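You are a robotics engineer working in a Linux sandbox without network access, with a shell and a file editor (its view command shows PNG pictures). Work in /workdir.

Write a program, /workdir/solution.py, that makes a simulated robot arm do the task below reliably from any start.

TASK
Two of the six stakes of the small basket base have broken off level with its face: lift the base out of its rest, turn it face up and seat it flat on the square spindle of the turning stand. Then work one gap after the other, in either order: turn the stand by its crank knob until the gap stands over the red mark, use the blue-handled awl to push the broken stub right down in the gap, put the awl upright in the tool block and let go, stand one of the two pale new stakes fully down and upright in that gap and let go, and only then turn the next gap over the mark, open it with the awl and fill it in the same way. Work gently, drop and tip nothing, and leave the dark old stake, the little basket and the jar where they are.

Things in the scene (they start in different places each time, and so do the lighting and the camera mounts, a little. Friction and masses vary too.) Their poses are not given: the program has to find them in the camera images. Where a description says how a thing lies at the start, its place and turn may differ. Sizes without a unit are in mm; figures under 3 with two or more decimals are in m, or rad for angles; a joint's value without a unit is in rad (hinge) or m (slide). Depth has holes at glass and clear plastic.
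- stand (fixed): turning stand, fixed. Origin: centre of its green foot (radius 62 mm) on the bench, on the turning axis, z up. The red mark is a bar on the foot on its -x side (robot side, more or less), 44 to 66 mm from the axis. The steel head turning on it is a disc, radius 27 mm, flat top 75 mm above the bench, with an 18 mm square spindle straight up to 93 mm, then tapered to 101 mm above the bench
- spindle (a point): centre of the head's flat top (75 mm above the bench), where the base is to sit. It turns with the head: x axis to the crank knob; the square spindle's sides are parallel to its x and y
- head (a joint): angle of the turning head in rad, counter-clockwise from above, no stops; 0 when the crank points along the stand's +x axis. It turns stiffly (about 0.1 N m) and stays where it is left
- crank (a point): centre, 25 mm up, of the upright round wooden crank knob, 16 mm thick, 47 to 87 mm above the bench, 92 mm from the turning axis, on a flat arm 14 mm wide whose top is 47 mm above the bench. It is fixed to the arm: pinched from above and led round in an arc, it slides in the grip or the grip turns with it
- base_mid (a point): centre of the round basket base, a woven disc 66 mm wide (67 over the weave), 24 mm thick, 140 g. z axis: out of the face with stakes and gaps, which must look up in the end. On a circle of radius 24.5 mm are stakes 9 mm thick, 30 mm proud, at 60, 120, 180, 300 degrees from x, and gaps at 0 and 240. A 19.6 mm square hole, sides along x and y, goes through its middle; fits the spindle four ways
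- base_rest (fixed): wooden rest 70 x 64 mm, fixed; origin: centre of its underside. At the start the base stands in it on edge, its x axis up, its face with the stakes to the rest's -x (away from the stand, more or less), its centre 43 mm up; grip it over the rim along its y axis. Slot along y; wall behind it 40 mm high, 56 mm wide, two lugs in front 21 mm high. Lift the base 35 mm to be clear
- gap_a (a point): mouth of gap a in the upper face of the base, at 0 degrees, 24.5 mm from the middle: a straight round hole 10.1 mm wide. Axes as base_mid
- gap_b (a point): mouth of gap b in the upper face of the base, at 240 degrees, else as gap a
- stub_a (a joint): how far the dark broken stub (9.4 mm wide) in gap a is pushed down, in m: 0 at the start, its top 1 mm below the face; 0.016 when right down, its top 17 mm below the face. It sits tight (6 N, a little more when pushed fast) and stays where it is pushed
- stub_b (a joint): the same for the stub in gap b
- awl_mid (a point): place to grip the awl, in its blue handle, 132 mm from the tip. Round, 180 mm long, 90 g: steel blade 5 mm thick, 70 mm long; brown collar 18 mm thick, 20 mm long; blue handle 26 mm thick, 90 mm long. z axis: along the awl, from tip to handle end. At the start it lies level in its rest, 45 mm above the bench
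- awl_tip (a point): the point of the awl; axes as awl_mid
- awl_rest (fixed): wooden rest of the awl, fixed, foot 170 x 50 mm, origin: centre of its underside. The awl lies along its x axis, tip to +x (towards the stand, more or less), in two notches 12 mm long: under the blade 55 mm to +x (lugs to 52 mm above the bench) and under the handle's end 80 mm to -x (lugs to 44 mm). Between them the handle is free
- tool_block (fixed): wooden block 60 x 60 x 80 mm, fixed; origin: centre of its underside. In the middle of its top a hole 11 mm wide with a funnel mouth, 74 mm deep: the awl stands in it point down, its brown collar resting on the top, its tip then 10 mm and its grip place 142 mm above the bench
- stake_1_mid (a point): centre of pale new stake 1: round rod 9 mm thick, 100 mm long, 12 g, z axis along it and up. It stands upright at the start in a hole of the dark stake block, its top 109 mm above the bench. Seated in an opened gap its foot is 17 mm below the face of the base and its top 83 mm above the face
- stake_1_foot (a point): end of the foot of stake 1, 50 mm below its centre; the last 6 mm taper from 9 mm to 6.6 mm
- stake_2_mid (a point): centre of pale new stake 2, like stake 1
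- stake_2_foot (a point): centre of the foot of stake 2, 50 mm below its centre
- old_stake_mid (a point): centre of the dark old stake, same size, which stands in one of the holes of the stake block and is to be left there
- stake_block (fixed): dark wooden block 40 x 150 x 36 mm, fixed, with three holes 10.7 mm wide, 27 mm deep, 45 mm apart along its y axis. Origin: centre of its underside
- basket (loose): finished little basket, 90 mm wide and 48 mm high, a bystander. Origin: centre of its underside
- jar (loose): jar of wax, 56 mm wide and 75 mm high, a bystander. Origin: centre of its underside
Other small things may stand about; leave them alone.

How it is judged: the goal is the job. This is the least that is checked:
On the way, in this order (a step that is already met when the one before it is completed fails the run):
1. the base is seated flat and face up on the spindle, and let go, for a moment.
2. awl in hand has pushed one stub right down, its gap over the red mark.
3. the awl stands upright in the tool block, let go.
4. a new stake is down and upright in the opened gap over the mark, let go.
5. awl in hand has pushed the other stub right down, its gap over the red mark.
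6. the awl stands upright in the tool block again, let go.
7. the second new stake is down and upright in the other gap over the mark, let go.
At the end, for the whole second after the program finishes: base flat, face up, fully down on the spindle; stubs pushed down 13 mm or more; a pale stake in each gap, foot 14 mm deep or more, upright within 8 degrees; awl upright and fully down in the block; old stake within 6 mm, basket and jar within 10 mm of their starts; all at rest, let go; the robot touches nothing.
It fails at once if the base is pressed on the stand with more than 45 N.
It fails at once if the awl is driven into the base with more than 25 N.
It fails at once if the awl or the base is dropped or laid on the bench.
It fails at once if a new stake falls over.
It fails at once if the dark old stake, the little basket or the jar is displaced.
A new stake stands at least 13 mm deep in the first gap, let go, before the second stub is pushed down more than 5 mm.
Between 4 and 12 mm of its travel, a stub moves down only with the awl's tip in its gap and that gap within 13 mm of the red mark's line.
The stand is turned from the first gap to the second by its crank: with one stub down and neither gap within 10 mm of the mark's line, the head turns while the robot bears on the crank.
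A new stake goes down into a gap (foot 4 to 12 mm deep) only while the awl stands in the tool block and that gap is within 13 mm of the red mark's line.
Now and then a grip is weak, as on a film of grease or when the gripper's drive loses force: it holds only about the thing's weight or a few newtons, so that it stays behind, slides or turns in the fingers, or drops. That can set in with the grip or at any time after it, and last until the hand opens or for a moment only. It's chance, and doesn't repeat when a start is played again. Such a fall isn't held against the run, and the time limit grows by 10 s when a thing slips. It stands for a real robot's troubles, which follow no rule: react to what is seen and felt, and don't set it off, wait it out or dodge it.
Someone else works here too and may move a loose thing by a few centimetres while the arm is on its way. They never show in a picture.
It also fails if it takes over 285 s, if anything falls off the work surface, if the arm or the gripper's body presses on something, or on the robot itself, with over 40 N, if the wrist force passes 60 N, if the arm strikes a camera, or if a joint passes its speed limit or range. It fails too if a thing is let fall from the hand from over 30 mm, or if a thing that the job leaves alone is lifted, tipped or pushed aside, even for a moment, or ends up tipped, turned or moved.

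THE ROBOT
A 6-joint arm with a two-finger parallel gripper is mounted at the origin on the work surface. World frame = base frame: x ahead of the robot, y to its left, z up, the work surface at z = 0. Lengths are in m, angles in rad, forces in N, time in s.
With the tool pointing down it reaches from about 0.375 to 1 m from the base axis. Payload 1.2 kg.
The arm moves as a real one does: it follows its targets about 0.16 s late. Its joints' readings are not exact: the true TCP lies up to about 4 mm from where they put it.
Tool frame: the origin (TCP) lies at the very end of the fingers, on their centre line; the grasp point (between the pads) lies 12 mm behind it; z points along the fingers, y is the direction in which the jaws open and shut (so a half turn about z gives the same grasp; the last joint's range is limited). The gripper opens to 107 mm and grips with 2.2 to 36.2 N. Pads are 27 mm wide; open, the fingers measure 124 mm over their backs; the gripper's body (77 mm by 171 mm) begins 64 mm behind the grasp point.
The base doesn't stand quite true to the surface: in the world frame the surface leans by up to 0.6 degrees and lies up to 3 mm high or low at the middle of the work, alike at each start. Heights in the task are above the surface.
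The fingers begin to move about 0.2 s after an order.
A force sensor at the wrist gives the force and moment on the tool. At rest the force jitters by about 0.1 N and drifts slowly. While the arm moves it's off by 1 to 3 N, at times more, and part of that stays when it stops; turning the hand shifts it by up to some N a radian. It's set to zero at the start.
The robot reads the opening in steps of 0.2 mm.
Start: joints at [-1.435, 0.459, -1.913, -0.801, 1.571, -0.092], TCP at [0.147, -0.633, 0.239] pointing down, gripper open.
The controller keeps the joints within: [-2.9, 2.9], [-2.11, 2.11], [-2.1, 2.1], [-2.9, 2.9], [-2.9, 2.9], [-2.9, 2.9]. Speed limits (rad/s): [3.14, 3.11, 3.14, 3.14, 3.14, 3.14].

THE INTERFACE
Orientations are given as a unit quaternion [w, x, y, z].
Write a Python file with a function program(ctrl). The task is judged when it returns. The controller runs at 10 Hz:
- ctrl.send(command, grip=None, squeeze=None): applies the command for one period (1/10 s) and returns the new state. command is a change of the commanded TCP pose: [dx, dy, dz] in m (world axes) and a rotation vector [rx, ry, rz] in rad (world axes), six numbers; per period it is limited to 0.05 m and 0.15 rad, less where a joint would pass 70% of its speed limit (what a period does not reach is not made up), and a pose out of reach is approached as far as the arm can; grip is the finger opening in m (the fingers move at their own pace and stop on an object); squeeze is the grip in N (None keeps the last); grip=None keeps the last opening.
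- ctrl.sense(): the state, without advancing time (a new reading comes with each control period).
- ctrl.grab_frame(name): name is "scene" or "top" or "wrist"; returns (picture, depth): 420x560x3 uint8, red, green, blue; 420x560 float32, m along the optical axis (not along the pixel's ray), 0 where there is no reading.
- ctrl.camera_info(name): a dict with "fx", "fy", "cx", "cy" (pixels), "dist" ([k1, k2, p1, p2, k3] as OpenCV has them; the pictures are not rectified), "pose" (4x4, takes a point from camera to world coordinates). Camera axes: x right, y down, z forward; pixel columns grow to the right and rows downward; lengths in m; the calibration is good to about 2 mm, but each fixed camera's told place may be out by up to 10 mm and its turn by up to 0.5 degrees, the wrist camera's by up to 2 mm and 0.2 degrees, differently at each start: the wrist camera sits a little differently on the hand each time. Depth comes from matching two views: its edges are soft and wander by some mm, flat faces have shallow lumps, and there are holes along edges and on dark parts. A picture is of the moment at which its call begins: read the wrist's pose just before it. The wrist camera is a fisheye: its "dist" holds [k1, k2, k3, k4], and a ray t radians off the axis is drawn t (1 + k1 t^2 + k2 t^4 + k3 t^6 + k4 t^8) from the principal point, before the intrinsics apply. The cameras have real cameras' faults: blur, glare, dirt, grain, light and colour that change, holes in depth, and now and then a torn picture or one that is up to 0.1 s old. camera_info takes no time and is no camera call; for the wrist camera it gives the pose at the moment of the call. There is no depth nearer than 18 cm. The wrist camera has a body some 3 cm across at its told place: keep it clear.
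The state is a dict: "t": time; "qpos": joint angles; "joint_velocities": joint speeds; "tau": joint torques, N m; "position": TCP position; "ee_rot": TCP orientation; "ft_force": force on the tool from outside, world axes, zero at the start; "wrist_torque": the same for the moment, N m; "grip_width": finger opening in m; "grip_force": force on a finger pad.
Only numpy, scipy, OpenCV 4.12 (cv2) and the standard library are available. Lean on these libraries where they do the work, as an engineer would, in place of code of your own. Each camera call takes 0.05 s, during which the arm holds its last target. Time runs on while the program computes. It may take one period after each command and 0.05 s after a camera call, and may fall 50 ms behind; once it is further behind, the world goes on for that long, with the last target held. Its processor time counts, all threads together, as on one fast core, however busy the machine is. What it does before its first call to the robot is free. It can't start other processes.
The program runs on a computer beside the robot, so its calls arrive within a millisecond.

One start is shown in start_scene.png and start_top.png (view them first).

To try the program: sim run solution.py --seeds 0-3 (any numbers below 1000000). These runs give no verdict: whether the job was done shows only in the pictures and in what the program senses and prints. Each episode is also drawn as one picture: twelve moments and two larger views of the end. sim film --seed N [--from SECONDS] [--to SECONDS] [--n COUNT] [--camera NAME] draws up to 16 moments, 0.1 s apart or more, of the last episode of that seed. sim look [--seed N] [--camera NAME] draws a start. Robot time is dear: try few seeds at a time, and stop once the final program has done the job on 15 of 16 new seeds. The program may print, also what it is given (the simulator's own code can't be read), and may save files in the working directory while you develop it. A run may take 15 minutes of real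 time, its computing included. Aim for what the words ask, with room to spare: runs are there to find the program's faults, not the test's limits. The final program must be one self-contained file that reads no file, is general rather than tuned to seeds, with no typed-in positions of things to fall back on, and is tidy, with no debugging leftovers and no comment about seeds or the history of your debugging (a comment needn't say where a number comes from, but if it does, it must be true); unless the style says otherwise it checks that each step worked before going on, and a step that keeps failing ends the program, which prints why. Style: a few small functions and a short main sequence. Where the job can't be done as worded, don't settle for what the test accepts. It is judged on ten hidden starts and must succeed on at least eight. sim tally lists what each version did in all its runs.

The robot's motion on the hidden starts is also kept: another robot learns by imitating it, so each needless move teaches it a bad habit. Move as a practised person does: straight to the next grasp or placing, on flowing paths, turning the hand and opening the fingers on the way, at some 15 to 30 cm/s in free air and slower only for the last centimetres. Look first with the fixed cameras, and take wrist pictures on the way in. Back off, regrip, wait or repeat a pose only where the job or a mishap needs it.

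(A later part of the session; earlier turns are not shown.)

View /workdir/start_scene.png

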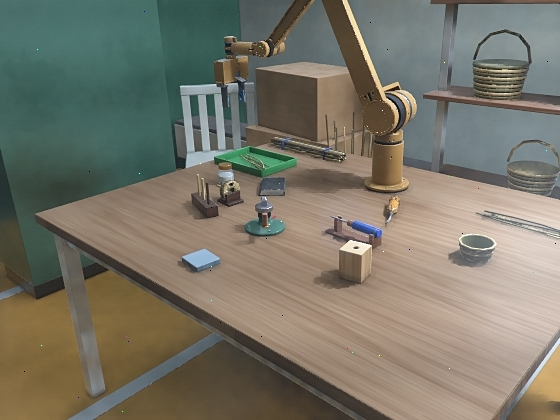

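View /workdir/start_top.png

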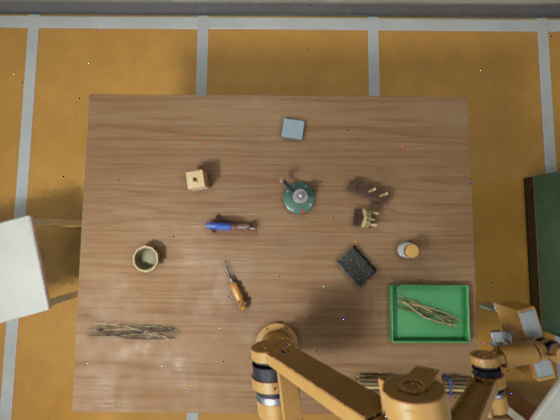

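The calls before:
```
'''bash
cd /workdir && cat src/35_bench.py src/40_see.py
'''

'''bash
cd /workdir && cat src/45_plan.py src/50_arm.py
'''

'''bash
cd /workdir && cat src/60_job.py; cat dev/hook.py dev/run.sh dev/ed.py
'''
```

```text

# ---------------------------------------------------------------- what stands where

FACE = 99 * MM  # height of the seated base's face
GAP_RADIUS, GAP_DEPTH, CRANK_RADIUS = 24.5 * MM, 17 * MM, 92 * MM
GAP_ANGLES = (0.0, 240 * DEG)
STAKE_FOOT = 9 * MM  # height of a stake's foot in the stake block
SEATED = shift(z=FACE - 12 * MM)
BASE_IN_REST = shift(z=43 * MM) @ turn(1, -np.pi / 2)
AWL_IN_REST = shift(x=132 * MM, z=45 * MM) @ turn(1, -np.pi / 2)
AWL_IN_BLOCK = shift(z=10 * MM)

# body: balls that fill it; width: between the pads; gone: the opening below which it has left the hand;
# hold: how far up its z axis it is gripped.  The origin of an awl or a stake is its lower end.
Kind = namedtuple("Kind", "name parts body width gone opening squeeze hold")
BASE_KIND = Kind("base", BASE_PARTS, balls([-15, 15], [-15, 15], [2, 28], 15), 0.066, 0.058, 0.09, 30, 0.0)
AWL_KIND = Kind("awl", AWL_PARTS, np.vstack([balls([0], [0], [4, 22, 40, 58], 4), balls([0], [0], range(83, 170, 21), 13)]),
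                0.026, 0.012, 0.044, 26, 0.129)
STAKE_KIND = Kind("new stake", STAKE_PARTS, balls([0], [0], range(5, 96, 15), 5), 0.009, 0.004, 0.026, 12, 0.084)

# The fixed things as upright posts in their own frames: x, y, radius, top.
POSTS = {
    "stand": [(0, 0, 62, 14), (0, 0, 27, 75), (0, 0, 12, 101)],
    "crank": [(45, 0, 9, 47), (62, 0, 9, 47), (78, 0, 9, 47), (92, 0, 9, 87)],
    "seated": [(0, 0, 34, 99), (0, 0, 29, 129)],
    "base_rest": [(0, 0, 46, 10), (0, 0, 34, 40)],
    "awl_rest": [(x, 0, 30, 8) for x in (-20, 25, 70, 110)] + [(97, 0, 13, 52), (-38, -13, 7, 44), (-38, 13, 7, 44)],
    "block": [(x, y, 21, 80) for x in (-15, 15) for y in (-15, 15)],
    "rack": [(0, y, 27, 36) for y in (-56, -19, 19, 56)],
    "old_stake": [(0, 0, 5, 109)],
}


class Thing:
    """A thing that is handled.  `where` is rest, rack, block, stand, hand, bench or lost."""

    def __init__(self, kind, where, slot=None):
        self.kind, self.where = kind, where
        self.slot, self.gap = slot, None  # a stake's y in the stake block, and the angle of its gap
        self.pose = None  # in the tool frame while in the hand; in the world when on the bench or lost
        self.home = self.goal = None  # (where, pose) that it was last taken from, and was bound for
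        self.missed = False  # looked for at home in vain
        self.slipped = False  # seen to have moved in the hand
        self.felt = False  # a touch has shown how far it sticks out of the hand

    def body_at(self, T):
        return np.c_[apply(T, self.kind.body[:, :3]), self.kind.body[:, 3]]


class Bench:
    """What is known of the things' poses."""

    def __init__(self, poses, mark, pale, others):
        self.head, self.awl_rest, self.rack = poses["head"], poses["awl"], poses["rack"]
        self.base_rest, self.block = poses["base"], poses["block"]
        self.head_doubt = 0.06  # how far out the head's angle may be
        self.seated = None  # pose of the seated base, with its origin on the bench
        self.mark, self.old_slot, self.others = mark, -sum(pale), np.array(others).reshape(-1, 4)
        self.base, self.awl = Thing(BASE_KIND, "rest"), Thing(AWL_KIND, "rest")
        self.stakes = [Thing(STAKE_KIND, "rack", y) for y in pale]
        self.way, self.order, self.opened = 0, GAP_ANGLES, []  # way onto the spindle; gaps to work, gaps opened
        self.registered = False  # whether the top camera's offset has been taken out

    def register(self, offset):
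        if not self.registered:
            move = shift(offset[0], offset[1])
            self.head, self.awl_rest, self.rack, self.block = (move @ T for T in (self.head, self.awl_rest, self.rack, self.block))
            self.others[:, :2] += offset[:2]
        self.registered = True

    def turn_head(self, angle, doubt=0.06):
        self.head, self.seated = self.head @ turn(2, angle), self.seated @ turn(2, angle)
        self.head_doubt = doubt

    def mouth(self, gap):
        return headed(self.seated @ turn(2, gap) @ shift(GAP_RADIUS, 0, FACE), 0)

    def off_mark(self, gap):
        return wrap(self.mark - heading(self.seated) - gap)

    def stakes_in(self, where):
        return [stake for stake in self.stakes if stake.where == where]

    def pose_of(self, thing):
        if thing.where == "rest":
            return self.base_rest @ BASE_IN_REST if thing is self.base else self.awl_rest @ AWL_IN_REST
        if thing.where == "stand":
            return self.seated @ SEATED if thing is self.base else self.mouth(thing.gap) @ shift(z=-GAP_DEPTH)
        if thing.where == "rack":
            return headed(self.rack @ shift(0, thing.slot, STAKE_FOOT), 0)
        return headed(self.block @ AWL_IN_BLOCK, 0) if thing.where == "block" else thing.pose

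    def posts(self, *without):
        """Everything on the bench as posts, without some fixed things (by name) or handled things."""
        fixed = {"stand": self.head, "crank": self.head, "seated": self.seated, "base_rest": self.base_rest, "block": self.block,
                 "awl_rest": self.awl_rest, "rack": self.rack, "old_stake": self.rack @ shift(y=self.old_slot)}
        rows = [self.others]
        for name, T in fixed.items():
            if T is not None and name not in without:
                table = np.array(POSTS[name]) * MM
                rows.append(np.c_[apply(T, table[:, :3] * [1, 1, 0])[:, :2], table[:, 2:]])
        for thing in [self.awl, *self.stakes] + [self.base] * (self.seated is None):
            if thing.where not in ("hand", "lost") and thing not in without:
                T = self.pose_of(thing)
                x, y, z, radius = thing.body_at(T)[-1 if T[2, 2] > 0.99 and thing is not self.base else 0:].T
                rows.append(np.c_[x, y, radius, z + radius])
        return np.vstack(rows)


# ---------------------------------------------------------------- finding each thing from close by

def cloud(info, depth, step):
    """World points and their pixels (u, v), for every step-th pixel that has a depth."""
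    v, u = (k * step for k in np.nonzero((depth[::step, ::step] > 0) & (depth[::step, ::step] < 0.6)))
    return apply(info["pose"], rays(info, np.c_[u, v]) * depth[v, u, None]), u, v


def bench_plane(info, depth):
    """(a, b, c) of the bench's surface z = a x + b y + c, from the wrist camera's depth."""
    points = cloud(info, depth, 8)[0] if ((depth > 0) & (depth < 0.6)).mean() > 0.01 else np.zeros((0, 3))
    points = points[abs(points[:, 2]) < 0.02]
    if len(points) < 30:
        raise Mishap("the wrist camera does not show the bench")
    terms, misfit = np.c_[points[:, :2], np.ones(len(points))], points[:, 2] - np.median(points[:, 2])
    for band in np.array([6, 3, 2, 2]) * MM:
        flat = abs(misfit) < band
        plane = np.linalg.lstsq(terms[flat], points[flat, 2], rcond=None)[0]
        misfit = points[:, 2] - terms @ plane
    return plane


def on_bench(view, T):
    """The pose T standing on the bench as this view sees it."""
    a, b, c = view.plane
    x, y, _ = place(T)
    return shift(x, y, a * x + b * y + c) @ turn(1, -a) @ turn(0, b) @ turn(2, heading(T))


def demand(support, least, name):
    if support < least:
        raise Unseen(f"the wrist camera does not show the {name} where it should be")


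def see_base_in_rest(view, bench):
    def poses(x):
        T = nudged(on_bench(view, bench.base_rest), x[:4])
        return [T] + [T @ BASE_IN_REST @ shift(0, x[4], x[5]) @ turn(2, x[6]) @ turn(1, x[7]) @ turn(0, x[8])] * 2

    x, support = fit(view, [BASE_REST, *BASE_PARTS], poses, [0.02, 0.02, 5e-4, 0.2, 1e-3, 5e-4, 0.03, 0.01, 0.01],
                     [0.026, 0.026, 0, 0.14, 0, 0, 0, 0, 0])
    demand(support[1:].mean(), 0.42, "base")
    bench.register(x[:2])
    bench.base_rest, base, _ = poses(x)
    with contextlib.suppress(Unseen):  # the crank shows better from here than from over the spindle
        see_stand(view, bench, bulk(moved(BASE, base)))
    return base


def see_awl_in_rest(view, bench):
    def poses(x):
        return [nudged(on_bench(view, bench.awl_rest), x) @ AWL_IN_REST] * 2

    x, support = fit(view, AWL_PARTS, poses, [0.02, 0.02, 4e-4, 0.2], [0.02, 0.02, 0, 0.1])
    demand(support.mean(), 0.35, "awl")
    return poses(x)[0]


def see_awl_in_block(view, bench):
    def poses(x):
        T = nudged(on_bench(view, bench.block), x[:4])
        return [T] + [nudged(headed(T, 0) @ shift(z=0.08), [x[4], x[5], 0, 0, x[6], x[7]]) @ shift(z=-0.07)] * 2

    x, support = fit(view, [BLOCK, *AWL_PARTS], poses, [0.01, 0.01, 4e-4, 0.1, 2e-3, 2e-3, 0.01, 0.01],
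                     [0.012, 0.012, 0, 0.06, 0, 0, 0, 0])
    demand(support[1:].mean(), 0.35, "awl")
    bench.block, awl, _ = poses(x)
    return awl


def brightness(view, T):
    """Brightness of the picture along the upper part of a stake."""
    u, v = project(view.info, apply(T, np.linspace(0.04, 0.08, 9)[:, None] * UP)).round().astype(int).T
    return np.median(view.picture[v.clip(0, view.picture.shape[0] - 1), u.clip(0, view.picture.shape[1] - 1), :2])


def see_stake_in_rack(view, bench, stake):
    slots = [stake.slot, bench.old_slot] + [other.slot for other in bench.stakes_in("rack") if other is not stake]

    def poses(x):
        T = nudged(on_bench(view, bench.rack), x[:4])
        stakes = [headed(T @ shift(0, y, STAKE_FOOT), 0) for y in slots]
        return [T, nudged(stakes[0], [0, 0, 0, 0, x[4], x[5]]), *stakes[1:]]

    x, support = fit(view, [RACK] + [STAKE] * len(slots), poses, [0.02, 0.02, 4e-4, 0.2, 0.008, 0.008], [0.02, 0.02, 0, 0.09, 0, 0])
    demand(support[1], 0.3, "new stake")
    bench.rack, pose, old = poses(x)[:3]
    if support[2] > 0.3 and brightness(view, pose) < 0.6 * brightness(view, old):
        stake.slot, bench.old_slot = bench.old_slot, stake.slot
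        raise Mishap("the stake in view is the dark one")
    return pose


def see_block(view, bench, hiding):
    def poses(x):
        return [nudged(on_bench(view, bench.block), x), np.eye(4)]

    x, support = fit(view, [BLOCK, hiding], poses, [0.02, 0.02, 4e-4, 0.2], [0.02, 0.02, 0, 0.12])
    demand(support[0], 0.3, "tool block")
    bench.block = poses(x)[0]


def see_stand(view, bench, hiding=NOTHING):
    """Update the poses of the head and of the base, which has a little play on the spindle."""
    base, play = NOTHING, np.eye(4)
    if bench.seated is not None:
        stakes = [bulk(moved(STAKE, turn(2, s.gap) @ shift(GAP_RADIUS, 0, FACE - GAP_DEPTH))) for s in bench.stakes_in("stand")]
        base, play = joined(moved(BASE, SEATED), *stakes), turn(2, heading(bench.seated) - heading(bench.head))

    def poses(x):
        T = nudged(on_bench(view, bench.head), x[:4])
        return [T, nudged(T @ play, [x[4], x[5], 0, x[6]]), np.eye(4)]

    x, support = fit(view, [STAND, base, hiding], poses, [0.01, 0.01, 4e-4, bench.head_doubt, 3e-4, 3e-4, 0.04],
                     [0.018, 0.018, 0, 2 * bench.head_doubt, 0, 0, 0])
    demand(support[0], 0.25, "stand")
    head, seated, _ = poses(x)
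    bench.head, bench.seated, bench.head_doubt = head, None if base is NOTHING else seated, 0.03
    return support[1]


def see_held(view, thing):
    """Pose in the tool frame of a held thing, which may have slid or turned between the pads."""
    pivot = shift(z=-12 * MM)

    def gripped(start, x):
        turned = pivot @ turn(1, x[3]) @ turn(0, x[4]) @ turn(2, x[5]) @ inverse(pivot)
        return turned @ shift(*x[0] * np.cross([0, 1, 0], start[:3, 2]) + [0, x[1], 0]) @ start @ shift(z=x[2])

    def trial(start, spread, reach):
        x, support = fit(view, thing.kind.parts, lambda x: [view.tool @ gripped(start, x)] * 2, spread, reach)
        return support, gripped(start, x)

    is_base, give = thing.kind is BASE_KIND, 5e-4 if thing.felt else 2.5e-3
    support, pose = trial(thing.pose, [1.5e-3 if is_base else 4e-4, 1.5e-3, give, 0.02 if is_base or thing.felt else 0.006, 0.005, 0.005],
                          [0, 0.003, give, 0, 0, 0])
    merit = support.mean()
    if support.min() < 0.45:
        across, reach = 0.012 if is_base else 0.002, 5e-4 if thing.felt else 0.01
        for slide, tip in zip(*grid([0] if thing.felt else [-0.018, 0, 0.018], np.arange(-4, 5) * 0.14)):
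            start = gripped(thing.pose, [0, 0, slide, tip, 0, 0])
            turning = 0.01 if tip == 0 and not (is_base or thing.felt) else 0.05
            found, moved_to = trial(start, [across / 2, 1.5e-3, reach, turning, 0.005, 0.01], [across, 0.002, reach, 2 * turning, 0, 0])
            worth = found.mean() - 0.08 - 0.15 * min(np.linalg.norm(rotation_between(thing.pose, moved_to)) / 0.3, 1) * (not is_base)
            if worth > merit:
                merit, pose = worth, moved_to
    demand(merit, 0.25, thing.kind.name)
    return pose


# ---------------------------------------------------------------- finding a thing that has fallen

def guesses(view, kind, points):
    """Poses in which a thing might make a heap of points."""
    middle = points.mean(0)
    if kind is BASE_KIND:
        x, y, _ = np.linalg.svd((points - middle) * [1, 1, 0], full_matrices=False)[2][0]
        spot = on_bench(view, shift(*middle) @ turn(2, np.arctan2(y, x)))
        face_up, face_down = shift(z=12 * MM), shift(z=0.033) @ turn(1, 224 * DEG) @ turn(2, -30 * DEG)
        on_edge = shift(0.004, 0, 33 * MM) @ turn(1, -np.pi / 2) @ turn(2, np.arange(12) * 30 * DEG)
        return [spot @ turn(2, angle * DEG) @ T for T in (face_up, face_down) for angle in range(0, 360, 20)] + \
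               [spot @ turn(2, angle * DEG) @ T for T in on_edge for angle in range(0, 360, 90)]
    axis = np.linalg.svd(points - middle, full_matrices=False)[2][0]
    middle -= 0.35 * kind.width * unit(place(view.info["pose"]) - middle)
    middle[2] = max(middle[2], place(on_bench(view, shift(*middle)))[2] + kind.width / 2)
    return [shift(*middle) @ turn(2, np.arctan2(-y, -x)) @ turn(1, -np.arccos(z)) @ shift(z=-0.135 if kind is AWL_KIND else -0.05)
            for x, y, z in (axis, -axis)]


def fit_loose(view, kind, T, reach):
    """(support, pose) of a thing that lies about where T has it; the fit turns it about its middle."""
    middle = shift(*apply(T, kind.body[:, :3]).mean(0))

    def poses(x):
        return [nudged(middle, x) @ inverse(middle) @ T] * 2

    x, support = fit(view, kind.parts, poses, [0.02, 0.02, 1e-3, 0.2, 0.04, 0.04], [reach, reach, 0, 0.2, 0, 0])
    return support.mean(), poses(x)[0]


def see_loose(view, thing):
    """Pose of a thing on the bench; a stake may lie the other way round than it seemed from afar."""
    ways = [thing.pose] + [thing.pose @ shift(z=0.1) @ turn(0, np.pi)] * (thing.kind is STAKE_KIND)
    support, pose = max((fit_loose(view, thing.kind, T, 0.015) for T in ways), key=lambda found: found[0])
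    demand(support, 0.35, thing.kind.name)
    return pose


def heaps(view, bench, kind):
    """Point sets of the thing's colour that stand out from the bench and belong to nothing known."""
    points, u, v = cloud(view.info, view.depth, 2)
    height = points[:, 2] - points[:, :2] @ view.plane[:2] - view.plane[2]
    red, green, blue = view.picture[v, u].T + 1
    tint = blue / red if kind is AWL_KIND else green / red
    odd = (height > 3 * MM) & (height < 0.28) & (tint > np.median(tint) * (2.0 if kind is AWL_KIND else 1.04))
    x, y, radius, top = bench.posts().T
    known = (np.hypot(points[odd, :1] - x, points[odd, 1:2] - y) < radius) & (height[odd, None] < top + 3 * MM)
    odd[odd] = ~known.any(1) | (kind is AWL_KIND)
    mask = np.zeros(view.depth.shape, np.uint8)
    mask[v[odd], u[odd]] = 1
    count, labels = cv2.connectedComponents(cv2.dilate(mask, np.ones((7, 7))))
    sets = [points[odd & (labels[v, u] == label)] for label in range(1, count)]
    return [found for found in sets if len(found) >= 15 and 0.035 < np.linalg.norm(np.ptp(found, axis=0)) < 0.16]


def see_fallen(view, bench, thing):
    """(where, pose) of a lost thing if this view shows it, else None."""
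    kind, found = thing.kind, [(0.45, None)]
    for where, T in filter(None, (thing.home, thing.goal)):
        support, pose = fit_loose(view, kind, T, 0.008)
        if np.linalg.norm(place(pose - T)) < 8 * MM and pose[:3, 2] @ T[:3, 2] > np.cos(5 * DEG):
            found.append((support + 0.05, (where, pose)))
    nearest = sorted(heaps(view, bench, kind), key=lambda points: np.linalg.norm((points.mean(0) - place(thing.pose))[:2]))
    for points in nearest[:2 if kind is BASE_KIND else 5]:
        for T in guesses(view, kind, points):
            support, pose = fit_loose(view, kind, T, 0.016)
            found.append((support, ("bench", pose)))
    return max(found, key=lambda trial: trial[0])[1]
```

```text

# ---------------------------------------------------------------- choosing grasps

YAWS = np.arange(-180, 180, 15) * DEG
BARRED, FLIP_COST = 1e3, 6.0
KNOB_GRIP, KNOB_OPENING = 76 * MM, 34 * MM
STAND_OFF = 65 * MM  # how far back along the fingers a grasp is looked at


def crowding(gap, wanted):
    return np.where(gap > 0.15 * wanted, 8 * np.maximum(1 - gap / wanted, 0) ** 2, BARRED)


def strain(poses, flipped, posts, load=None, load_posts=None):
    """Cost and joint angles of each row of TCP poses: nearness to the joints' limits and to things."""
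    T, q, fourth = solve(stance_of(poses, flipped))
    room = np.minimum(joint_room(q), abs(np.sin(q[..., 4])) - 0.3).min(-1)
    cost = np.where(room > 0.03, (np.maximum(0.2 - room, 0) / 0.12) ** 2, BARRED)
    cost[(abs(np.diff(q[..., 5], axis=-1)) > 2).any(-1)] = BARRED
    ok = cost < BARRED
    if ok.any():
        cost[ok] += crowding(arm_gap(posts, T[ok], fourth[ok]).min(-1), 28 * MM)
        if load is not None:
            cost[ok] += crowding(gap_to(load_posts, T[ok], load, floor=False).min(-1), 10 * MM)
    return cost, q


def travel(q_from, q_to):
    return 0.5 * np.linalg.norm((q_to - q_from)[..., 3:], axis=-1)


def cheapest_chain(q_now, stops):
    """(cost, grip, option at the first stop).  A stop is (cost, joints), both indexed [grip, option]."""
    total, q_next = stops[-1][0], stops[-1][1][:, None, :, 0]
    for cost, q in stops[-2::-1]:
        total, q_next = cost + (total[:, None] + travel(q[:, :, None, -1], q_next)).min(2), q[:, None, :, 0]
    total = total + travel(q_now, q_next[:, 0])
    return total.min(), *np.unravel_index(total.argmin(), total.shape)


def above(T, *heights):
    return np.stack([shift(z=h) @ T for h in heights], -3)


def backed(T, *distances):
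    return np.stack([T @ shift(z=-d) for d in distances], -3)


def finger_tips(T, opening):
    """Heights of the fingertips' corners."""
    return apply(T, np.c_[tuple(grid([-0.0135, 0.0135], [-opening / 2 - 0.008, opening / 2 + 0.008], [0]))])[..., 2]


def pick_strain(bench, thing, grips, flipped):
    """Cost and joint angles of taking a thing with each of some grips, given in its own frame."""
    picks = bench.pose_of(thing) @ grips
    sunk = np.maximum(MM - finger_tips(picks, thing.kind.opening).min(-1), 0)
    picks = shift(z=sunk) @ picks
    poses = np.concatenate([backed(picks, STAND_OFF, 0.03, 0), above(picks, 0.07)], -3)
    holder = "base_rest" if thing is bench.base and thing.where == "rest" else None
    cost, q = strain(poses, flipped, bench.posts(thing), finger_balls(thing.kind.opening), bench.posts(thing, holder))
    return cost + BARRED * (sunk > 18 * MM) + (picks[..., 2, 1] / 0.35) ** 2 * (4 if thing.where == "bench" else 1), q


def base_options(bench, flipped, q_now):
    """Cheapest (cost, grip in the base's frame) for each of the four ways onto the spindle."""
    in_rest = bench.base.where == "rest"
    spins, leans = grid([0] if in_rest else np.arange(12) * 30 * DEG, np.arange(25, 81 if in_rest else 96, 5 if in_rest else 10) * DEG)
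    grips = grasp(spins, -leans)  # the camera ends up low, where it sees the spindle under the base
    cost, q = pick_strain(bench, bench.base, grips, flipped)
    cost += 0.5 * travel(q_now, q[:, 0]) + ((leans - 45 * DEG) / (22 * DEG)) ** 2
    options = []
    for way in range(4):
        seat = bench.head @ turn(2, way * np.pi / 2) @ SEATED @ grips
        poses = np.concatenate([above(seat, 0.05, 0), backed(seat, STAND_OFF)], 1)
        more, q_seat = strain(poses, flipped, bench.posts(bench.base), finger_balls(BASE_KIND.opening), bench.posts(bench.base, "stand"))
        total = cost + more + travel(q[:, -1], q_seat[:, 0])
        options.append((total.min(), grips[total.argmin()]))
    return options


def crank_arc(head, sweep, yaw, follow, pitch, share):
    """TCP poses at shares of a sweep of the crank, the hand turning by `follow` of the sweep."""
    knob = place(head @ turn(2, sweep * share) @ shift(CRANK_RADIUS, 0, KNOB_GRIP))
    return shift(*np.moveaxis(knob, -1, 0)) @ grasp(*np.broadcast_arrays(yaw + follow * sweep * share, pitch))


def crank_option(bench, gap, flipped, q_now=None):
    """Cheapest (cost, (sweep, yaw, follow, pitch)) that brings a gap over the mark."""
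    short = bench.off_mark(gap)
    sweeps = [short] + [short - 2 * np.pi * np.sign(short)] * int(abs(short) > 110 * DEG)
    sweep, yaw, follow, pitch = (a[:, None] for a in grid(sweeps, YAWS[::2], [0, 0.5, 1], np.arange(-45, 31, 15) * DEG))
    share = np.array([0, 0, 0.2, 0.4, 0.6, 0.8, 1, 1])
    poses = shift(z=np.array([0.045, 0, 0, 0, 0, 0, 0, 0.045])) @ crank_arc(bench.head, sweep, yaw, follow, pitch, share)
    posts = bench.posts("crank", *bench.stakes_in("stand"))
    cost, q = strain(poses, flipped, posts, finger_balls(KNOB_OPENING), posts)
    for stake in bench.stakes_in("stand"):  # it goes round with the head: turn the hand back instead
        centre, ok = shift(*place(bench.head)), cost < BARRED
        T = centre @ turn(2, -sweep[ok] * share) @ inverse(centre) @ poses[ok]
        post = [[*place(bench.mouth(stake.gap))[:2], 5 * MM, 182 * MM]]
        cost[ok] += crowding(gap_to(post, T, np.vstack([HAND, finger_balls(KNOB_OPENING)])).min(-1), 28 * MM)
    slanting = np.sin(yaw + (follow - 1) * sweep * share - heading(bench.head)) ** 2  # pads that drag, not push
    cost += 0.5 * slanting.mean(1) + (0.6 * abs(sweep) + (pitch / (45 * DEG)) ** 2)[:, 0]
    cost += 0.3 * abs(q[:, 0, 5]) if q_now is None else travel(q_now, q[:, 0])
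    best = cost.argmin()
    return cost[best], (sweep[best, 0], yaw[best, 0], follow[best, 0], pitch[best, 0])


def hidden_cost(bench, gap, yaws):
    """Cost, per yaw of the hand, of having stakes between the wrist camera and a gap."""
    cost, filled = 0.0, [stake.gap for stake in bench.stakes_in("stand")]
    for angle in [60 * DEG, 120 * DEG, 180 * DEG, 300 * DEG] + filled:
        dx, dy, _ = place(bench.mouth(angle) - bench.mouth(gap))
        off = wrap(yaws + 8 * DEG - np.arctan2(dy, dx)) * np.hypot(dx, dy)
        tall, close = angle in filled, np.hypot(dx, dy) < 0.03
        cost = cost + np.exp(-(off / (0.016 if tall else 0.009)) ** 2) * (4 if tall else 1.5 if close else 0.3)
    return cost


def rod_option(bench, things, gap, flipped, q_now):
    """Cheapest (cost, (thing, grip in its frame)) for taking the awl, or one of the stakes, to a gap."""
    kind, standing = things[0].kind, bench.pose_of(things[0])[2, 2] > 0.7
    pitches = (np.arange(-45, 1, 7.5) if standing else np.arange(-75, -34, 5)) * DEG
    spins = YAWS if standing else np.arange(-40, 41, 10) * DEG
    posts = bench.posts(*things)
    upright = shift(z=kind.hold) @ grasp(*np.meshgrid(YAWS, pitches))
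    cost, q = strain(above(bench.mouth(gap) @ upright, 0.045, -GAP_DEPTH, 0.045), flipped, posts, finger_balls(kind.opening), posts)
    easiest = (-50 if not standing else -30 if kind is AWL_KIND else 0) * DEG  # a leaning camera sees a slip better
    stops = [(cost + hidden_cost(bench, gap, YAWS) + ((pitches[:, None] - easiest) / (25 * DEG)) ** 2, q)]
    if kind is AWL_KIND:
        stops.append(strain(above(headed(bench.block @ AWL_IN_BLOCK, 0) @ upright, 0.1, 0), flipped, posts))
    grips, options = shift(z=kind.hold) @ grasp(*np.meshgrid(spins, pitches)), []
    for thing in things:
        total, pitch, spin = cheapest_chain(q_now, [pick_strain(bench, thing, grips, flipped)] + stops)
        options.append((total, (thing, grips[pitch, spin])))
    return min(options, key=lambda option: option[0])


def either_wrist(flipped, option):
    """(cost, flipped, choice) from option(flipped); the wrist is turned over only where that is needed."""
    cost, choice = option(flipped)
    if cost > FLIP_COST + 4:
        other_cost, other = option(not flipped)
        if other_cost + FLIP_COST < cost:
            return other_cost + FLIP_COST, not flipped, other
    return cost, flipped, choice


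def cranking_cost(bench, way, order, flipped):
    """Cost of both turns of the crank, with the base seated a given way."""
    future, total = copy.deepcopy(bench), 0.0
    future.seated = future.head @ turn(2, way * np.pi / 2)
    for gap, stake in zip(order, future.stakes):
        cost, flipped, (sweep, *_) = either_wrist(flipped, lambda wrist: crank_option(future, gap, wrist))
        reach = np.hypot(*place(bench.head)[:2]) - 0.64  # beyond this the plain wrist solution has the more room
        total += cost + 20 * max(reach if flipped else -reach, 0)
        future.turn_head(sweep)
        future.awl.where, stake.where, stake.gap = "block", "stand", gap
    return total


def plan_base(bench, stance, flipped_now):
    """Wrist solution and grip for the base, its way onto the spindle, and the order of the gaps."""
    starts = [(cost + 1.5 * (flipped != flipped_now), flipped, grip, way) for flipped in (False, True)
              for way, (cost, grip) in enumerate(base_options(bench, flipped, solve(stance_of(stance, flipped))[1]))]
    plans = [(cost + cranking_cost(bench, way, order, flipped), flipped, grip, way, order)
             for cost, flipped, grip, way in sorted(starts, key=lambda start: start[0])[:5] if cost < BARRED
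             for order in (GAP_ANGLES, GAP_ANGLES[::-1])]
    if not plans:
        raise Failure("no grasp of the base is within reach and clear of other things")
    return min(plans, key=lambda plan: plan[0])[1:]


# ---------------------------------------------------------------- moving and feeling

FAST, NEAR, CREEP = 0.28, 0.13, 0.012  # m/s
TURN_RATE, JOINT_RATE = 1.3, 1.7                   # rad/s
SMOOTHING = 4                                      # periods over which starts, stops and corners are rounded

# depth: how far the hand went; touch: the depth since which it has met resistance; firm: it came to a stop;
# stop: how far the thing went, which is less than the depth if it slid in the fingers.
Feel = namedtuple("Feel", "depth touch firm stop")


def smoothed(times, rows):
    """Rows of a timed path at each control period, with rounded start, corners and stop."""
    count = int(np.ceil(times[-1] / PERIOD))
    ticks = np.arange(2 - SMOOTHING, count + SMOOTHING) * times[-1] / count
    return np.column_stack([np.convolve(np.interp(ticks, times, column), np.ones(SMOOTHING) / SMOOTHING, "valid")
                            for column in rows.T])


class Arm:
    """The robot, with its commanded TCP pose, the wrist solution it is in, and what it holds."""

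    def __init__(self, ctrl):
        self.ctrl, self.state = ctrl, ctrl.sense()
        self.target, self.flipped = self.pose(), bool(self.state["qpos"][4] < 0)
        self.mount = inverse(self.pose()) @ ctrl.camera_info("wrist")["pose"]
        self.forces = deque([self.state["ft_force"]], 5)
        self.held = None
        self.way_out = []  # poses by which the next journey leaves the present place

    def pose(self):
        T = shift(*self.state["position"])
        T[:3, :3] = Rotation.from_quat(self.state["ee_rot"], scalar_first=True).as_matrix()
        return T

    def step(self, T=None, **grip):
        T = self.target if T is None else T
        self.state = self.ctrl.send(np.r_[place(T) - place(self.target), rotation_between(self.target, T)], **grip)
        self.target = T
        self.forces.append(self.state["ft_force"])
        if self.held and self.state["grip_width"] < self.held.kind.gone:
            thing, self.held = self.held, None
            thing.where, thing.pose = "lost", self.pose() @ thing.pose
            self.way_out = [shift(z=0.04) @ self.target]
            raise Mishap(f"the {thing.kind.name} slipped out of the fingers")

    def follow(self, stances, speeds, opening=None):
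        """Flow through stances; speeds[i] is the speed on the way to stances[i]."""
        stances = np.vstack([stance_of(self.target, self.flipped), stances])
        fine = np.arange(0, len(stances) - 0.99, 0.125)
        stances = np.column_stack([np.interp(fine, np.arange(len(stances)), column) for column in stances.T])
        T, q, _ = solve(stances)
        if joint_room(q).min() < 0.003:
            raise Mishap("a move is out of the arm's reach")
        times = np.max([np.linalg.norm(np.diff(place(T), axis=0), axis=1) / np.repeat(speeds, 8),
                        np.linalg.norm(rotation_between(T[:-1], T[1:]), axis=1) / TURN_RATE,
                        abs(np.diff(q, axis=0)).max(1) / JOINT_RATE], 0)
        T, q, _ = solve(smoothed(np.r_[0, np.cumsum(times + 1e-6)], stances))
        for k in range(len(T)):
            self.flipped = bool(q[k, 4] < 0)
            self.step(T[k], grip=opening if k >= min(9, len(T) // 2) else None)

    def move(self, *poses, speed=NEAR):
        self.follow(stance_of(np.array(poses), self.flipped), [speed] * len(poses))

    def journey(self, goal, posts, flipped=None, opening=None):
        """Go by the way out to a goal, on the flattest arc that keeps hand and load clear of the posts."""
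        first = stance_of(np.array([self.target, *self.way_out]), self.flipped)
        if joint_room(solve(first)[1]).min() < 0.003:
            first = first[:1]
        share = np.linspace(0, 1, 17)[1:, None]
        line = first[-1] + share * (stance_of(goal, self.flipped if flipped is None else flipped) - first[-1])
        rise, out = grid([0, 0.025, 0.05, 0.09, 0.14], [0, 0.04, -0.04, 0.09, -0.09, 0.15, -0.15])
        bulge = np.zeros((len(rise), len(share), 6))
        bulge[..., :2] = out[:, None, None] * unit(line[:, :2]) * np.sin(np.pi * share)
        bulge[..., 2] = rise[:, None] * abs(np.sin(np.pi * share[:, 0])) ** 0.6
        T, q, fourth = solve(line + bulge)
        load = [finger_balls(self.state["grip_width"]), self.held.body_at(self.held.pose) if self.held else
                finger_balls(opening or self.state["grip_width"])]
        gap = np.minimum(arm_gap(posts, T, fourth), gap_to(posts, T, np.vstack(load)))
        wanted = np.minimum(0.03, 0.008 + 0.12 * np.minimum(share, 1 - share)[:, 0])
        cost = rise + abs(out) + 8 * np.maximum(wanted - gap, 0).sum(1) + BARRED * (joint_room(q).min(1) < 0.02)
        self.way_out = []
        self.follow(np.vstack([first[1:], (line + bulge)[cost.argmin()]]), [NEAR] * (len(first) - 1) + [FAST] * len(share), opening)

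    def look(self):
        for _ in range(6):
            self.step()
            if np.linalg.norm(place(self.target) - self.state["position"]) < 1.2 * MM:
                break
        info, picture, depth = steady_frame(self.ctrl, "wrist")
        return View(picture, depth, info, info["pose"] @ inverse(self.mount), self.state["grip_width"],
                    bench_plane(info, depth), edginess(picture))

    def fingers(self, opening, squeeze=None):
        """Move the fingers and wait until they stand."""
        for k in range(15):
            before = self.state["grip_width"]
            self.step(grip=opening, squeeze=squeeze)
            now = self.state["grip_width"]
            if abs(now - opening) < 2 * MM or (k >= 2 and abs(now - before) < 0.5 * MM):
                break

    def pinch(self, width, squeeze, name):
        """Close on something, anew if the grip feels weak."""
        for _ in range(3):
            self.fingers(0.0, squeeze)
            if abs(self.state["grip_width"] - width) < 3.5 * MM and self.state["grip_force"] > 0.6 * squeeze:
                return
            self.fingers(width + 0.012)
        raise Mishap(f"the fingers get no firm hold of the {name}")

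    def let_go(self, opening):
        """Take the load off the arm and open the fingers."""
        self.held = None
        self.step(self.pose(), grip=opening)
        self.fingers(opening)

    def press(self, mouth, axis, bottom, limit, spare):
        """Sink along -axis, yielding sideways, until the force reaches a limit or the depth passes bottom + spare.

        Depth counts from the TCP position `mouth`.  The hand creeps at the mouth and near the bottom.
        """
        zero, touch, firm = np.median(self.forces, 0), None, 0
        for _ in range(90):
            force = self.state["ft_force"] - zero
            push, depth, aim = force @ axis, (mouth - self.state["position"]) @ axis, (mouth - place(self.target)) @ axis
            touch = None if push < 1.5 else depth if touch is None else touch
            firm = firm + 1 if push > 0.85 * limit else 0
            if firm >= 2 or depth > bottom + spare:
                break
            free = max(-aim - 2 * MM, min(aim - 2 * MM, bottom - 2 * MM - aim), 0) * (touch is None)
            speed = min(CREEP + 4 * free, NEAR) * np.clip(2 - 2 * push / limit, -0.5, 1.0) * (1.3 if touch is not None else 1)
            aside = force - push * axis
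            give = unit(aside) * np.clip((np.linalg.norm(aside) - 1.5) * 0.08 * MM, 0, 0.6 * MM)
            self.step(shift(*give - axis * speed * PERIOD) @ self.target)
        return Feel(depth, touch, firm >= 2, depth if firm >= 2 or touch is None else touch)

    def caught(self, axis, side):
        """Whether the held rod's end is inside a hole: raised a little, it then resists a push to the side."""
        start = self.pose()
        raised = shift(*axis * 6.5 * MM) @ start
        self.move(raised)
        self.step()
        zero, resisted = self.state["wrist_torque"], False
        for push in np.minimum(np.arange(1, 9), 6) * 0.8 * MM:
            self.step(shift(*push * side) @ raised)
            resisted = np.linalg.norm(self.state["wrist_torque"] - zero) > 0.12
            if resisted:
                break
        self.move(raised, *[start] * int(resisted), speed=0.02)
        return resisted
```

```text

# ---------------------------------------------------------------- taking, finding again, putting in

# A place to put a thing in.  mouths(): the thing's possible poses as it enters; see(view, hiding): look at the
# place; cost(yaws, indices): per mouth; height, beside: where the look is taken, above the mouth and beside the
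# stand's axis (a rod's end shows badly against the base); bottom: depth when home; force: to press with.
Socket = namedtuple("Socket", "name mouths see cost height beside bottom force")
MISS_OFFSETS = np.array([[0, 0], [0, 0], [0, 0], [2, 0], [-2, 0], [0, 2], [0, -2]]) * MM  # towards the camera, and across


def reachable(choice, what):
    if choice[0] >= BARRED:
        raise Failure(f"no grasp of the {what} is within reach and clear of other things")
    return choice[1:]


def see_thing(view, bench, thing):
    if thing.where == "bench":
        return see_loose(view, thing)
    if thing.where == "rack":
        return see_stake_in_rack(view, bench, thing)
    if thing.where == "block":
        return see_awl_in_block(view, bench)
    return (see_base_in_rest if thing is bench.base else see_awl_in_rest)(view, bench)


def take(arm, bench, thing, grip, flipped):
    """Go to a thing, look, and close on it with a grip given in its own frame."""
    kind, expected = thing.kind, bench.pose_of(thing)
    arm.journey(expected @ grip @ shift(z=-STAND_OFF - 0.012 * (thing.where == "block")), bench.posts(), flipped, kind.opening)
    view, thing.home, thing.goal = arm.look(), (thing.where, expected), None
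    try:
        pose = see_thing(view, bench, thing)
    except Unseen:
        thing.where, thing.pose, thing.missed = "lost", expected, True
        raise
    if np.linalg.norm(rotation_between(expected, pose)) > 25 * DEG and thing.where == "bench":
        thing.pose = pose
        raise Mishap(f"the {kind.name} lies otherwise than it seemed")
    pick = pose @ grip
    sunk = place(on_bench(view, pick))[2] - finger_tips(pick, kind.opening).min()
    pick = shift(z=max(sunk + 4 * MM, 0)) @ pick
    arm.move(pick @ shift(z=-0.04), pick)
    if sunk > 0:  # a low thing on the bench: feel for the bench with the fingertips
        arm.press(place(pick), UP, 4 * MM, 3, 5 * MM)
        arm.step(shift(z=0.7 * MM) @ arm.pose())
    arm.way_out = [arm.target @ shift(z=-STAND_OFF)]
    arm.pinch(kind.width, kind.squeeze, kind.name)
    lift = {"block": 0.1, "rest": 0.06 if thing is bench.base else 0.04}.get(thing.where, 0.055)
    arm.way_out = [shift(*on_bench(view, pick)[:3, 2] * lift) @ arm.target]
    arm.held, thing.home, thing.missed = thing, (thing.where, pose), False
    thing.where, thing.pose, thing.slipped, thing.felt = "hand", inverse(arm.pose()) @ pose, False, False


def look_over(arm, bench, spot, height):
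    """A view of a spot of the bench from high above, or None if there is no way to get one."""
    yaw, pitch, height = grid(YAWS[::2], np.array([-30, -15, 0, 15]) * DEG, [height, height + 0.07])
    hand = grasp(yaw, pitch)
    sight = (hand @ arm.mount)[:, :3, 2] * [1, 1, 0]
    poses = shift(*(spot * [1, 1, 0] - place(hand @ arm.mount) * [1, 1, 0] - 0.2 * sight + height[:, None] * UP).T) @ hand
    cost, q = strain(poses[:, None], arm.flipped, bench.posts(), finger_balls(0.09), bench.posts())
    cost += travel(arm.state["qpos"], q[:, 0]) + 10 * height + pitch ** 2
    if cost.min() < BARRED:
        arm.journey(poses[cost.argmin()], bench.posts(), opening=0.09)
        return arm.look()


def find_again(arm, bench, thing):
    """Find out where a lost thing has got to: back in its holder, in its socket, or somewhere on the bench."""
    if thing.where != "lost":
        return
    found = None
    if thing.missed or np.linalg.norm(place(thing.pose - thing.home[1])[:2]) > 0.025:
        for dx, dy in ((0, 0), (0.15, 0), (0, 0.2), (-0.15, 0), (0, -0.2)):
            view = look_over(arm, bench, place(thing.pose) + [dx, dy, 0], 0.27 if thing is bench.awl else 0.17)
            found = view and see_fallen(view, bench, thing)
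            if found:
                break
    thing.where, thing.pose = found or thing.home


def line_up(arm, bench, socket):
    """Bring the held thing near a socket and look at both; returns the TCP pose and the thing's pose at the mouth."""
    thing = arm.held
    for _ in range(4):
        mouths = socket.mouths()
        choice, side = grid(np.arange(len(mouths)), [-1, 1] if socket.beside else [0])
        tools = mouths[choice] @ inverse(thing.pose)
        jaws = unit(tools[:, :3, 1] * [1, 1, 0])
        aside = (socket.beside * side + abs(side) * (place(bench.head - mouths[choice]) * jaws).sum(1))[:, None] * jaws
        path = np.stack([shift(*(aside * share + UP * socket.height).T) @ tools for share in (1, 0.6, 0.3, 0)]
                        + [shift(z=-socket.bottom) @ tools], 1)
        load = np.vstack([finger_balls(thing.kind.opening), thing.body_at(thing.pose)])
        cost, q = strain(path, arm.flipped, bench.posts(), load, bench.posts("stand", "seated", "crank", "block"))
        start = (arm.way_out or [arm.target])[-1]
        cost += socket.cost(np.arctan2(tools[:, 1, 0], tools[:, 0, 0]), choice) + travel(solve(stance_of(start, arm.flipped))[1], q[:, 0])
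        best = (cost + 8 * np.linalg.norm(place(path[:, 0] - start), axis=1) + 8 * np.linalg.norm(aside, axis=1)).argmin()
        if cost[best] >= BARRED:
            raise Failure(f"the {thing.kind.name} cannot be put in the way it sits in the hand")
        thing.goal = socket.name, mouths[choice[best]] @ shift(z=-socket.bottom)
        arm.journey(path[best, 0], bench.posts())
        view = arm.look()
        before, thing.pose = thing.pose, see_held(view, thing)
        thing.slipped |= np.linalg.norm(place(thing.pose - before)) > 4 * MM
        socket.see(view, bulk(moved(joined(*thing.kind.parts), view.tool @ thing.pose)))
        mouth = socket.mouths()[choice[best]]
        tool = mouth @ inverse(thing.pose)
        if np.linalg.norm(rotation_between(tools[best], tool)) < 12 * DEG and np.linalg.norm(place(tool - tools[best])) < 0.022:
            break
        arm.way_out = [shift(z=0.015) @ arm.target]
    return tool, mouth


def lower(arm, socket, tool, mouth):
    """Go down into a socket from the look over it; returns what was felt."""
    axis = mouth[:3, 2]
    arm.move(*[shift(*axis * socket.height * share) @ tool for share in (1.0, 0.45)], speed=0.1)
    arm.way_out = [shift(*axis * (socket.height + 0.005)) @ tool]
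    return arm.press(place(tool), axis, socket.bottom, socket.force, 7 * MM)


def put_in(arm, bench, socket, is_in):
    """Lower the held thing into a socket, anew while is_in(feel) says that it missed; returns its pose at the mouth."""
    thing = arm.held
    for towards, across in MISS_OFFSETS:
        tool, mouth = line_up(arm, bench, socket)
        ahead = unit(tool[:3, 0] * [1, 1, 0])
        feel = lower(arm, socket, shift(*towards * ahead + across * np.cross(UP, ahead)) @ tool, mouth)
        if is_in(feel):
            return mouth
        if thing.kind is not BASE_KIND and feel.depth < 0.025:  # it stands on the rim, which shows how far it sticks out
            thing.pose, thing.felt = thing.pose @ shift(z=feel.depth), feel.touch is not None
    raise Failure(f"the {thing.kind.name} does not go in")


def release(arm, where):
    thing = arm.held
    arm.let_go(thing.kind.opening)
    thing.where, arm.way_out = where, [arm.target @ shift(z=-STAND_OFF - 0.012 * (where == "block"))]


# ---------------------------------------------------------------- the steps of the job

def seat_base(arm, bench):
    """Seat the base on the spindle."""
    if not arm.held:
        find_again(arm, bench, bench.base)
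        if bench.base.where == "stand":
            bench.seated = headed(bench.head, heading(bench.base.pose))
            return
        flipped, grip, bench.way, bench.order = plan_base(bench, arm.target, arm.flipped)
        take(arm, bench, bench.base, grip, flipped)
    ways = np.arange(4)
    spindle = Socket("stand", lambda: bench.head @ turn(2, ways * np.pi / 2) @ SEATED @ shift(z=0.026),
                     lambda view, hiding: see_stand(view, bench, hiding), lambda yaws, way: 20.0 * (way != bench.way), 0.02, 0, 0.026, 10)
    mouth = put_in(arm, bench, spindle, lambda feel: feel.stop > 0.02)
    bench.seated = headed(bench.head, heading(mouth))
    release(arm, "stand")


def turn_to_mark(arm, bench, gap):
    """Lead the crank round until a gap stands over the red mark."""
    if abs(bench.off_mark(gap)) < 5 * DEG:
        return
    flipped, (sweep, yaw, follow, pitch) = reachable(
        either_wrist(arm.flipped, lambda wrist: crank_option(bench, gap, wrist, arm.state["qpos"])), "crank")
    arm.journey(shift(z=0.045) @ crank_arc(bench.head, sweep, yaw, follow, pitch, 0.0), bench.posts(), flipped, KNOB_OPENING)
    see_stand(arm.look(), bench)
    sweep += wrap(bench.off_mark(gap) - sweep)
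    shares = smoothed(np.array([0, abs(sweep) * CRANK_RADIUS / 0.11 + 1e-6]), np.array([[0.0], [1.0]]))[:, 0]
    arc = crank_arc(bench.head, sweep, yaw, follow, pitch, np.r_[0, shares, 1])
    arm.move(shift(z=0.03) @ arc[0], arc[0])
    arm.way_out = [shift(z=0.045) @ arm.target]
    arm.pinch(0.016, 7, "crank knob")
    zero, give, start = np.median(arm.forces, 0), 0.0, heading(bench.head)
    for T in arc[1:]:
        outward = unit(place(T - bench.head) * [1, 1, 0])
        give = np.clip(give + 0.06 * MM * (arm.state["ft_force"] - zero) @ outward, -6 * MM, 6 * MM)
        arm.step(shift(*give * outward) @ T)
        if arm.state["grip_width"] < 0.011:
            break
    slipped = arm.state["grip_width"] < 0.011
    x, y, _ = place(arm.pose() @ shift(z=-0.012) - bench.head)
    bench.turn_head(*(np.arctan2(y, x) - start - 0.25 * np.sign(sweep), 0.12) if slipped else (sweep,))
    arm.fingers(KNOB_OPENING)
    arm.way_out = [shift(z=0.045) @ arm.target]
    if slipped:
        raise Mishap("the crank knob slipped out of the fingers")


def take_rod(arm, bench, things, gap):
    flipped, (thing, grip) = reachable(
        either_wrist(arm.flipped, lambda wrist: rod_option(bench, things, gap, wrist, arm.state["qpos"])), things[0].kind.name)
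    take(arm, bench, thing, grip, flipped)


def gap_socket(bench, gap, name, force):
    def see(view, hiding):
        demand(see_stand(view, bench, hiding), 0.42, "seated base")
        if abs(bench.off_mark(gap)) > 20 * DEG:
            raise Failure("the gap does not stand over the red mark")

    return Socket(name, lambda: bench.mouth(gap) @ turn(2, YAWS), see, lambda yaws, _: hidden_cost(bench, gap, yaws), 0.04, 0.048, GAP_DEPTH, force)


def push_stub(arm, bench, gap):
    """Push with the awl, unless it has slipped; returns whether the stub was felt to reach the bottom."""
    socket = gap_socket(bench, gap, "bench", 12)
    tool, mouth = line_up(arm, bench, socket)
    if bench.awl.slipped or arm.state["grip_force"] < 0.3 * AWL_KIND.squeeze:
        return False
    feel = lower(arm, socket, tool, mouth)
    return feel.firm and max(feel.depth, feel.depth - feel.touch) > GAP_DEPTH - 2.5 * MM


def open_gap(arm, bench, gap):
    """Push the stub right down with the awl, and stand the awl in the tool block."""
    if not arm.held:
        find_again(arm, bench, bench.awl)
        if gap in bench.opened and bench.awl.where == "block":
            return
        take_rod(arm, bench, [bench.awl], gap)
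    if gap not in bench.opened and push_stub(arm, bench, gap):
        bench.opened.append(gap)
    block = Socket("block", lambda: headed(bench.block, 0) @ shift(z=0.08) @ turn(2, YAWS),
                   lambda view, hiding: see_block(view, bench, hiding), lambda *_: 0.0, 0.025, 0, 0.07, 5)
    put_in(arm, bench, block, lambda feel: feel.stop > 0.045)
    release(arm, "block")
    if gap not in bench.opened:
        raise Mishap("the awl slipped in the fingers, or missed, and the stub is not down")


def fill_gap(arm, bench, gap):
    """Stand a new stake in the opened gap."""
    if not arm.held:
        for stake in bench.stakes:
            find_again(arm, bench, stake)
            if stake.where == "stand" and stake.gap == gap:
                return
        take_rod(arm, bench, bench.stakes_in("bench") or bench.stakes_in("rack"), gap)
    stake = arm.held
    stake.gap = gap

    def is_in(feel):
        as_expected = feel.firm and feel.touch > 10 * MM and not stake.slipped
        return as_expected or arm.caught(bench.seated[:3, 2], (bench.seated @ turn(2, gap))[:3, 0])

    put_in(arm, bench, gap_socket(bench, gap, "stand", 4), is_in)
    release(arm, "stand")


def attempt(step, *arguments):
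    for _ in range(5):
        try:
            return step(*arguments)
        except Mishap as mishap:
            reason = mishap
            print(f"{step.__name__}: {reason}")
    raise Failure(f"{step.__name__} keeps failing: {reason}")


def program(ctrl):
    try:
        arm, bench = Arm(ctrl), Bench(*survey(ctrl))
        attempt(seat_base, arm, bench)
        for gap in bench.order:
            attempt(turn_to_mark, arm, bench, gap)
            attempt(open_gap, arm, bench, gap)
            attempt(fill_gap, arm, bench, gap)
        arm.move(*arm.way_out)
        print("Both gaps are filled.")
    except Failure as failure:
        print("Stopped:", failure)

# ---- dev logging
import pickle as _pk, traceback as _tb, os as _os, json as _js
np.set_printoptions(precision=2,suppress=True,linewidth=200)
_L={'steps':[],'calls':[],'fits':[],'txt':[]}; _now=[0]; _print=print
def print(*a): _L['txt'].append('%.1f '%_now[0]+' '.join(map(str,a))); _print('%.1f'%_now[0],*a)
def _note(*a): _L['txt'].append('%.1f '%_now[0]+' '.join(map(str,a)))
_sum=[]
def _wrap(name):
    f=globals()[name]
    def g(*a):
        _L['calls'].append([name,_now[0],copy.deepcopy(a[1:]),a[0]]); n=len(_L['fits'])
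        try: return f(*a)
        finally:
            F=_L['fits'][n:]
            if F:
                if len(F)>1:
                    best=max(F[1:],key=lambda x:x[4].mean()); _L['fits'][n:]=[F[0],best]; _sum.append('[%s x%d]'%(name[4:],len(F)))
                for x in _L['fits'][n:]: _note(' ',name,x[3]*1e3,x[4])
    globals()[name]=g
for _n in [n for n in globals() if n.startswith('see_') and n!='see_thing']: _wrap(_n)
_fit=fit
def fit(view,shapes,poses_of,*a,**k):
    x,s=_fit(view,shapes,poses_of,*a,**k); _L['fits'].append((view,shapes,poses_of(x),x.copy(),s,_now[0])); return x,s
_press=Arm.press
def _p(self,mouth,axis,bottom,*a):
    n=len(_L['steps']); r=_press(self,mouth,axis,bottom,*a); F=np.array([s['ft_force'] for _,_,s in _L['steps'][n:]]); F=F-F[0]
    t='%s:%.1f/%s%s(%.0f,%.0fN)'%(self.held.kind.name[-5:].strip() if self.held else '-',r.depth*1e3,'-' if r.touch is None else '%.1f'%(r.touch*1e3),'' if r.firm else ' SOFT',abs(F[:,:2]).max(),F[:,2].max())
    _sum.append(t); _note('press',t); return r
Arm.press=_p
_INJ=_js.load(open('/workdir/dev/inject.json')) if _os.path.exists('/workdir/dev/inject.json') else {}
class _C:
    def __init__(s,c):
        s.c=c; s.sense=c.sense; s.camera_info=c.camera_info; s.top=[]; s.n=0; s.g=1; s.k=0; s.sq=0; s.weak=[]
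        s.tag='%06d'%(int(abs(c.camera_info('top')['pose'][0,3])*1e8)%10**6); s.inj=_INJ.get(s.tag,[])
    def grab_frame(s,n):
        r=s.c.grab_frame(n)
        if n=='top': s.top.append((s.c.camera_info(n),)+tuple(r))
        return r
    def send(s,cmd,**k):
        if k.get('squeeze'): s.sq=k['squeeze']
        if k.get('grip') is not None:
            if k['grip']==0 and s.g!=0: s.n+=1; s.k=0
            s.g=k['grip']
        s.k+=1; kk=dict(k)
        for n,a,b,mode,val in s.inj:   # n-th closing, from tick a to b
            if n==s.n and s.g==0:
                if a<=s.k<b: kk[mode]=val
                if s.k==b: kk.update(grip=0.,squeeze=s.sq)
        r=s.c.send(cmd,**kk); _now[0]=r['t']; _L['steps'].append((np.array(cmd),k,r))
        if s.g==0 and s.k>5 and r['grip_force']<.7*s.sq: s.weak.append('%.1f:%.1fN/%.1f'%(r['t'],r['grip_force'],r['grip_width']*1e3))
        return r
_prog=program
def program(ctrl):
    c=_C(ctrl)
    try: _prog(c)
    except Exception: print(_tb.format_exc())
    _print(*_sum); _print('LOG',c.tag,'weak',len(c.weak),*c.weak[:8])
    views={}
    def V(v):
        if id(v) not in views: views[id(v)]=v._replace(picture=v.picture.astype(np.uint8),depth=v.depth.astype(np.float16),edginess=None)
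        return views[id(v)]
    class P(_pk.Pickler):
        def persistent_id(s,o): return ('cls',o.__name__) if isinstance(o,type) and o in (View,Shape,Kind,Thing,Bench) else None
        def reducer_override(s,o): return (type(o),tuple(o)) if isinstance(o,(View,Shape,Kind)) else (object.__new__,(type(o),),o.__dict__) if isinstance(o,(Thing,Bench)) else NotImplemented
    P(open('/workdir/data/L%s.pkl'%c.tag,'wb')).dump({'steps':_L['steps'],'top':c.top,'txt':_L['txt'],'calls':[(n,t,a,V(v)) for n,t,a,v in _L['calls']],
      'fits':[(V(v),sh,p,x,s,t) for v,sh,p,x,s,t in _L['fits']]})
#!/bin/bash
cd /workdir; cat src/*.py > solution.py; cat solution.py dev/hook.py > dev/logged.py; sim run dev/logged.py --seeds $1
def sub(f,*pairs):
    f='/workdir/src/'+f; s=open(f).read()
    for a,b in zip(pairs[::2],pairs[1::2]):
        assert a in s,(f,a); s=s.replace(a,b)
    open(f,'w').write(s)
def cut(f,start,end,new):
    f='/workdir/src/'+f; s=open(f).read(); a=s.index(start); b=s.index(end,a) if end else len(s)
    open(f,'w').write(s[:a]+new+s[b:])
```

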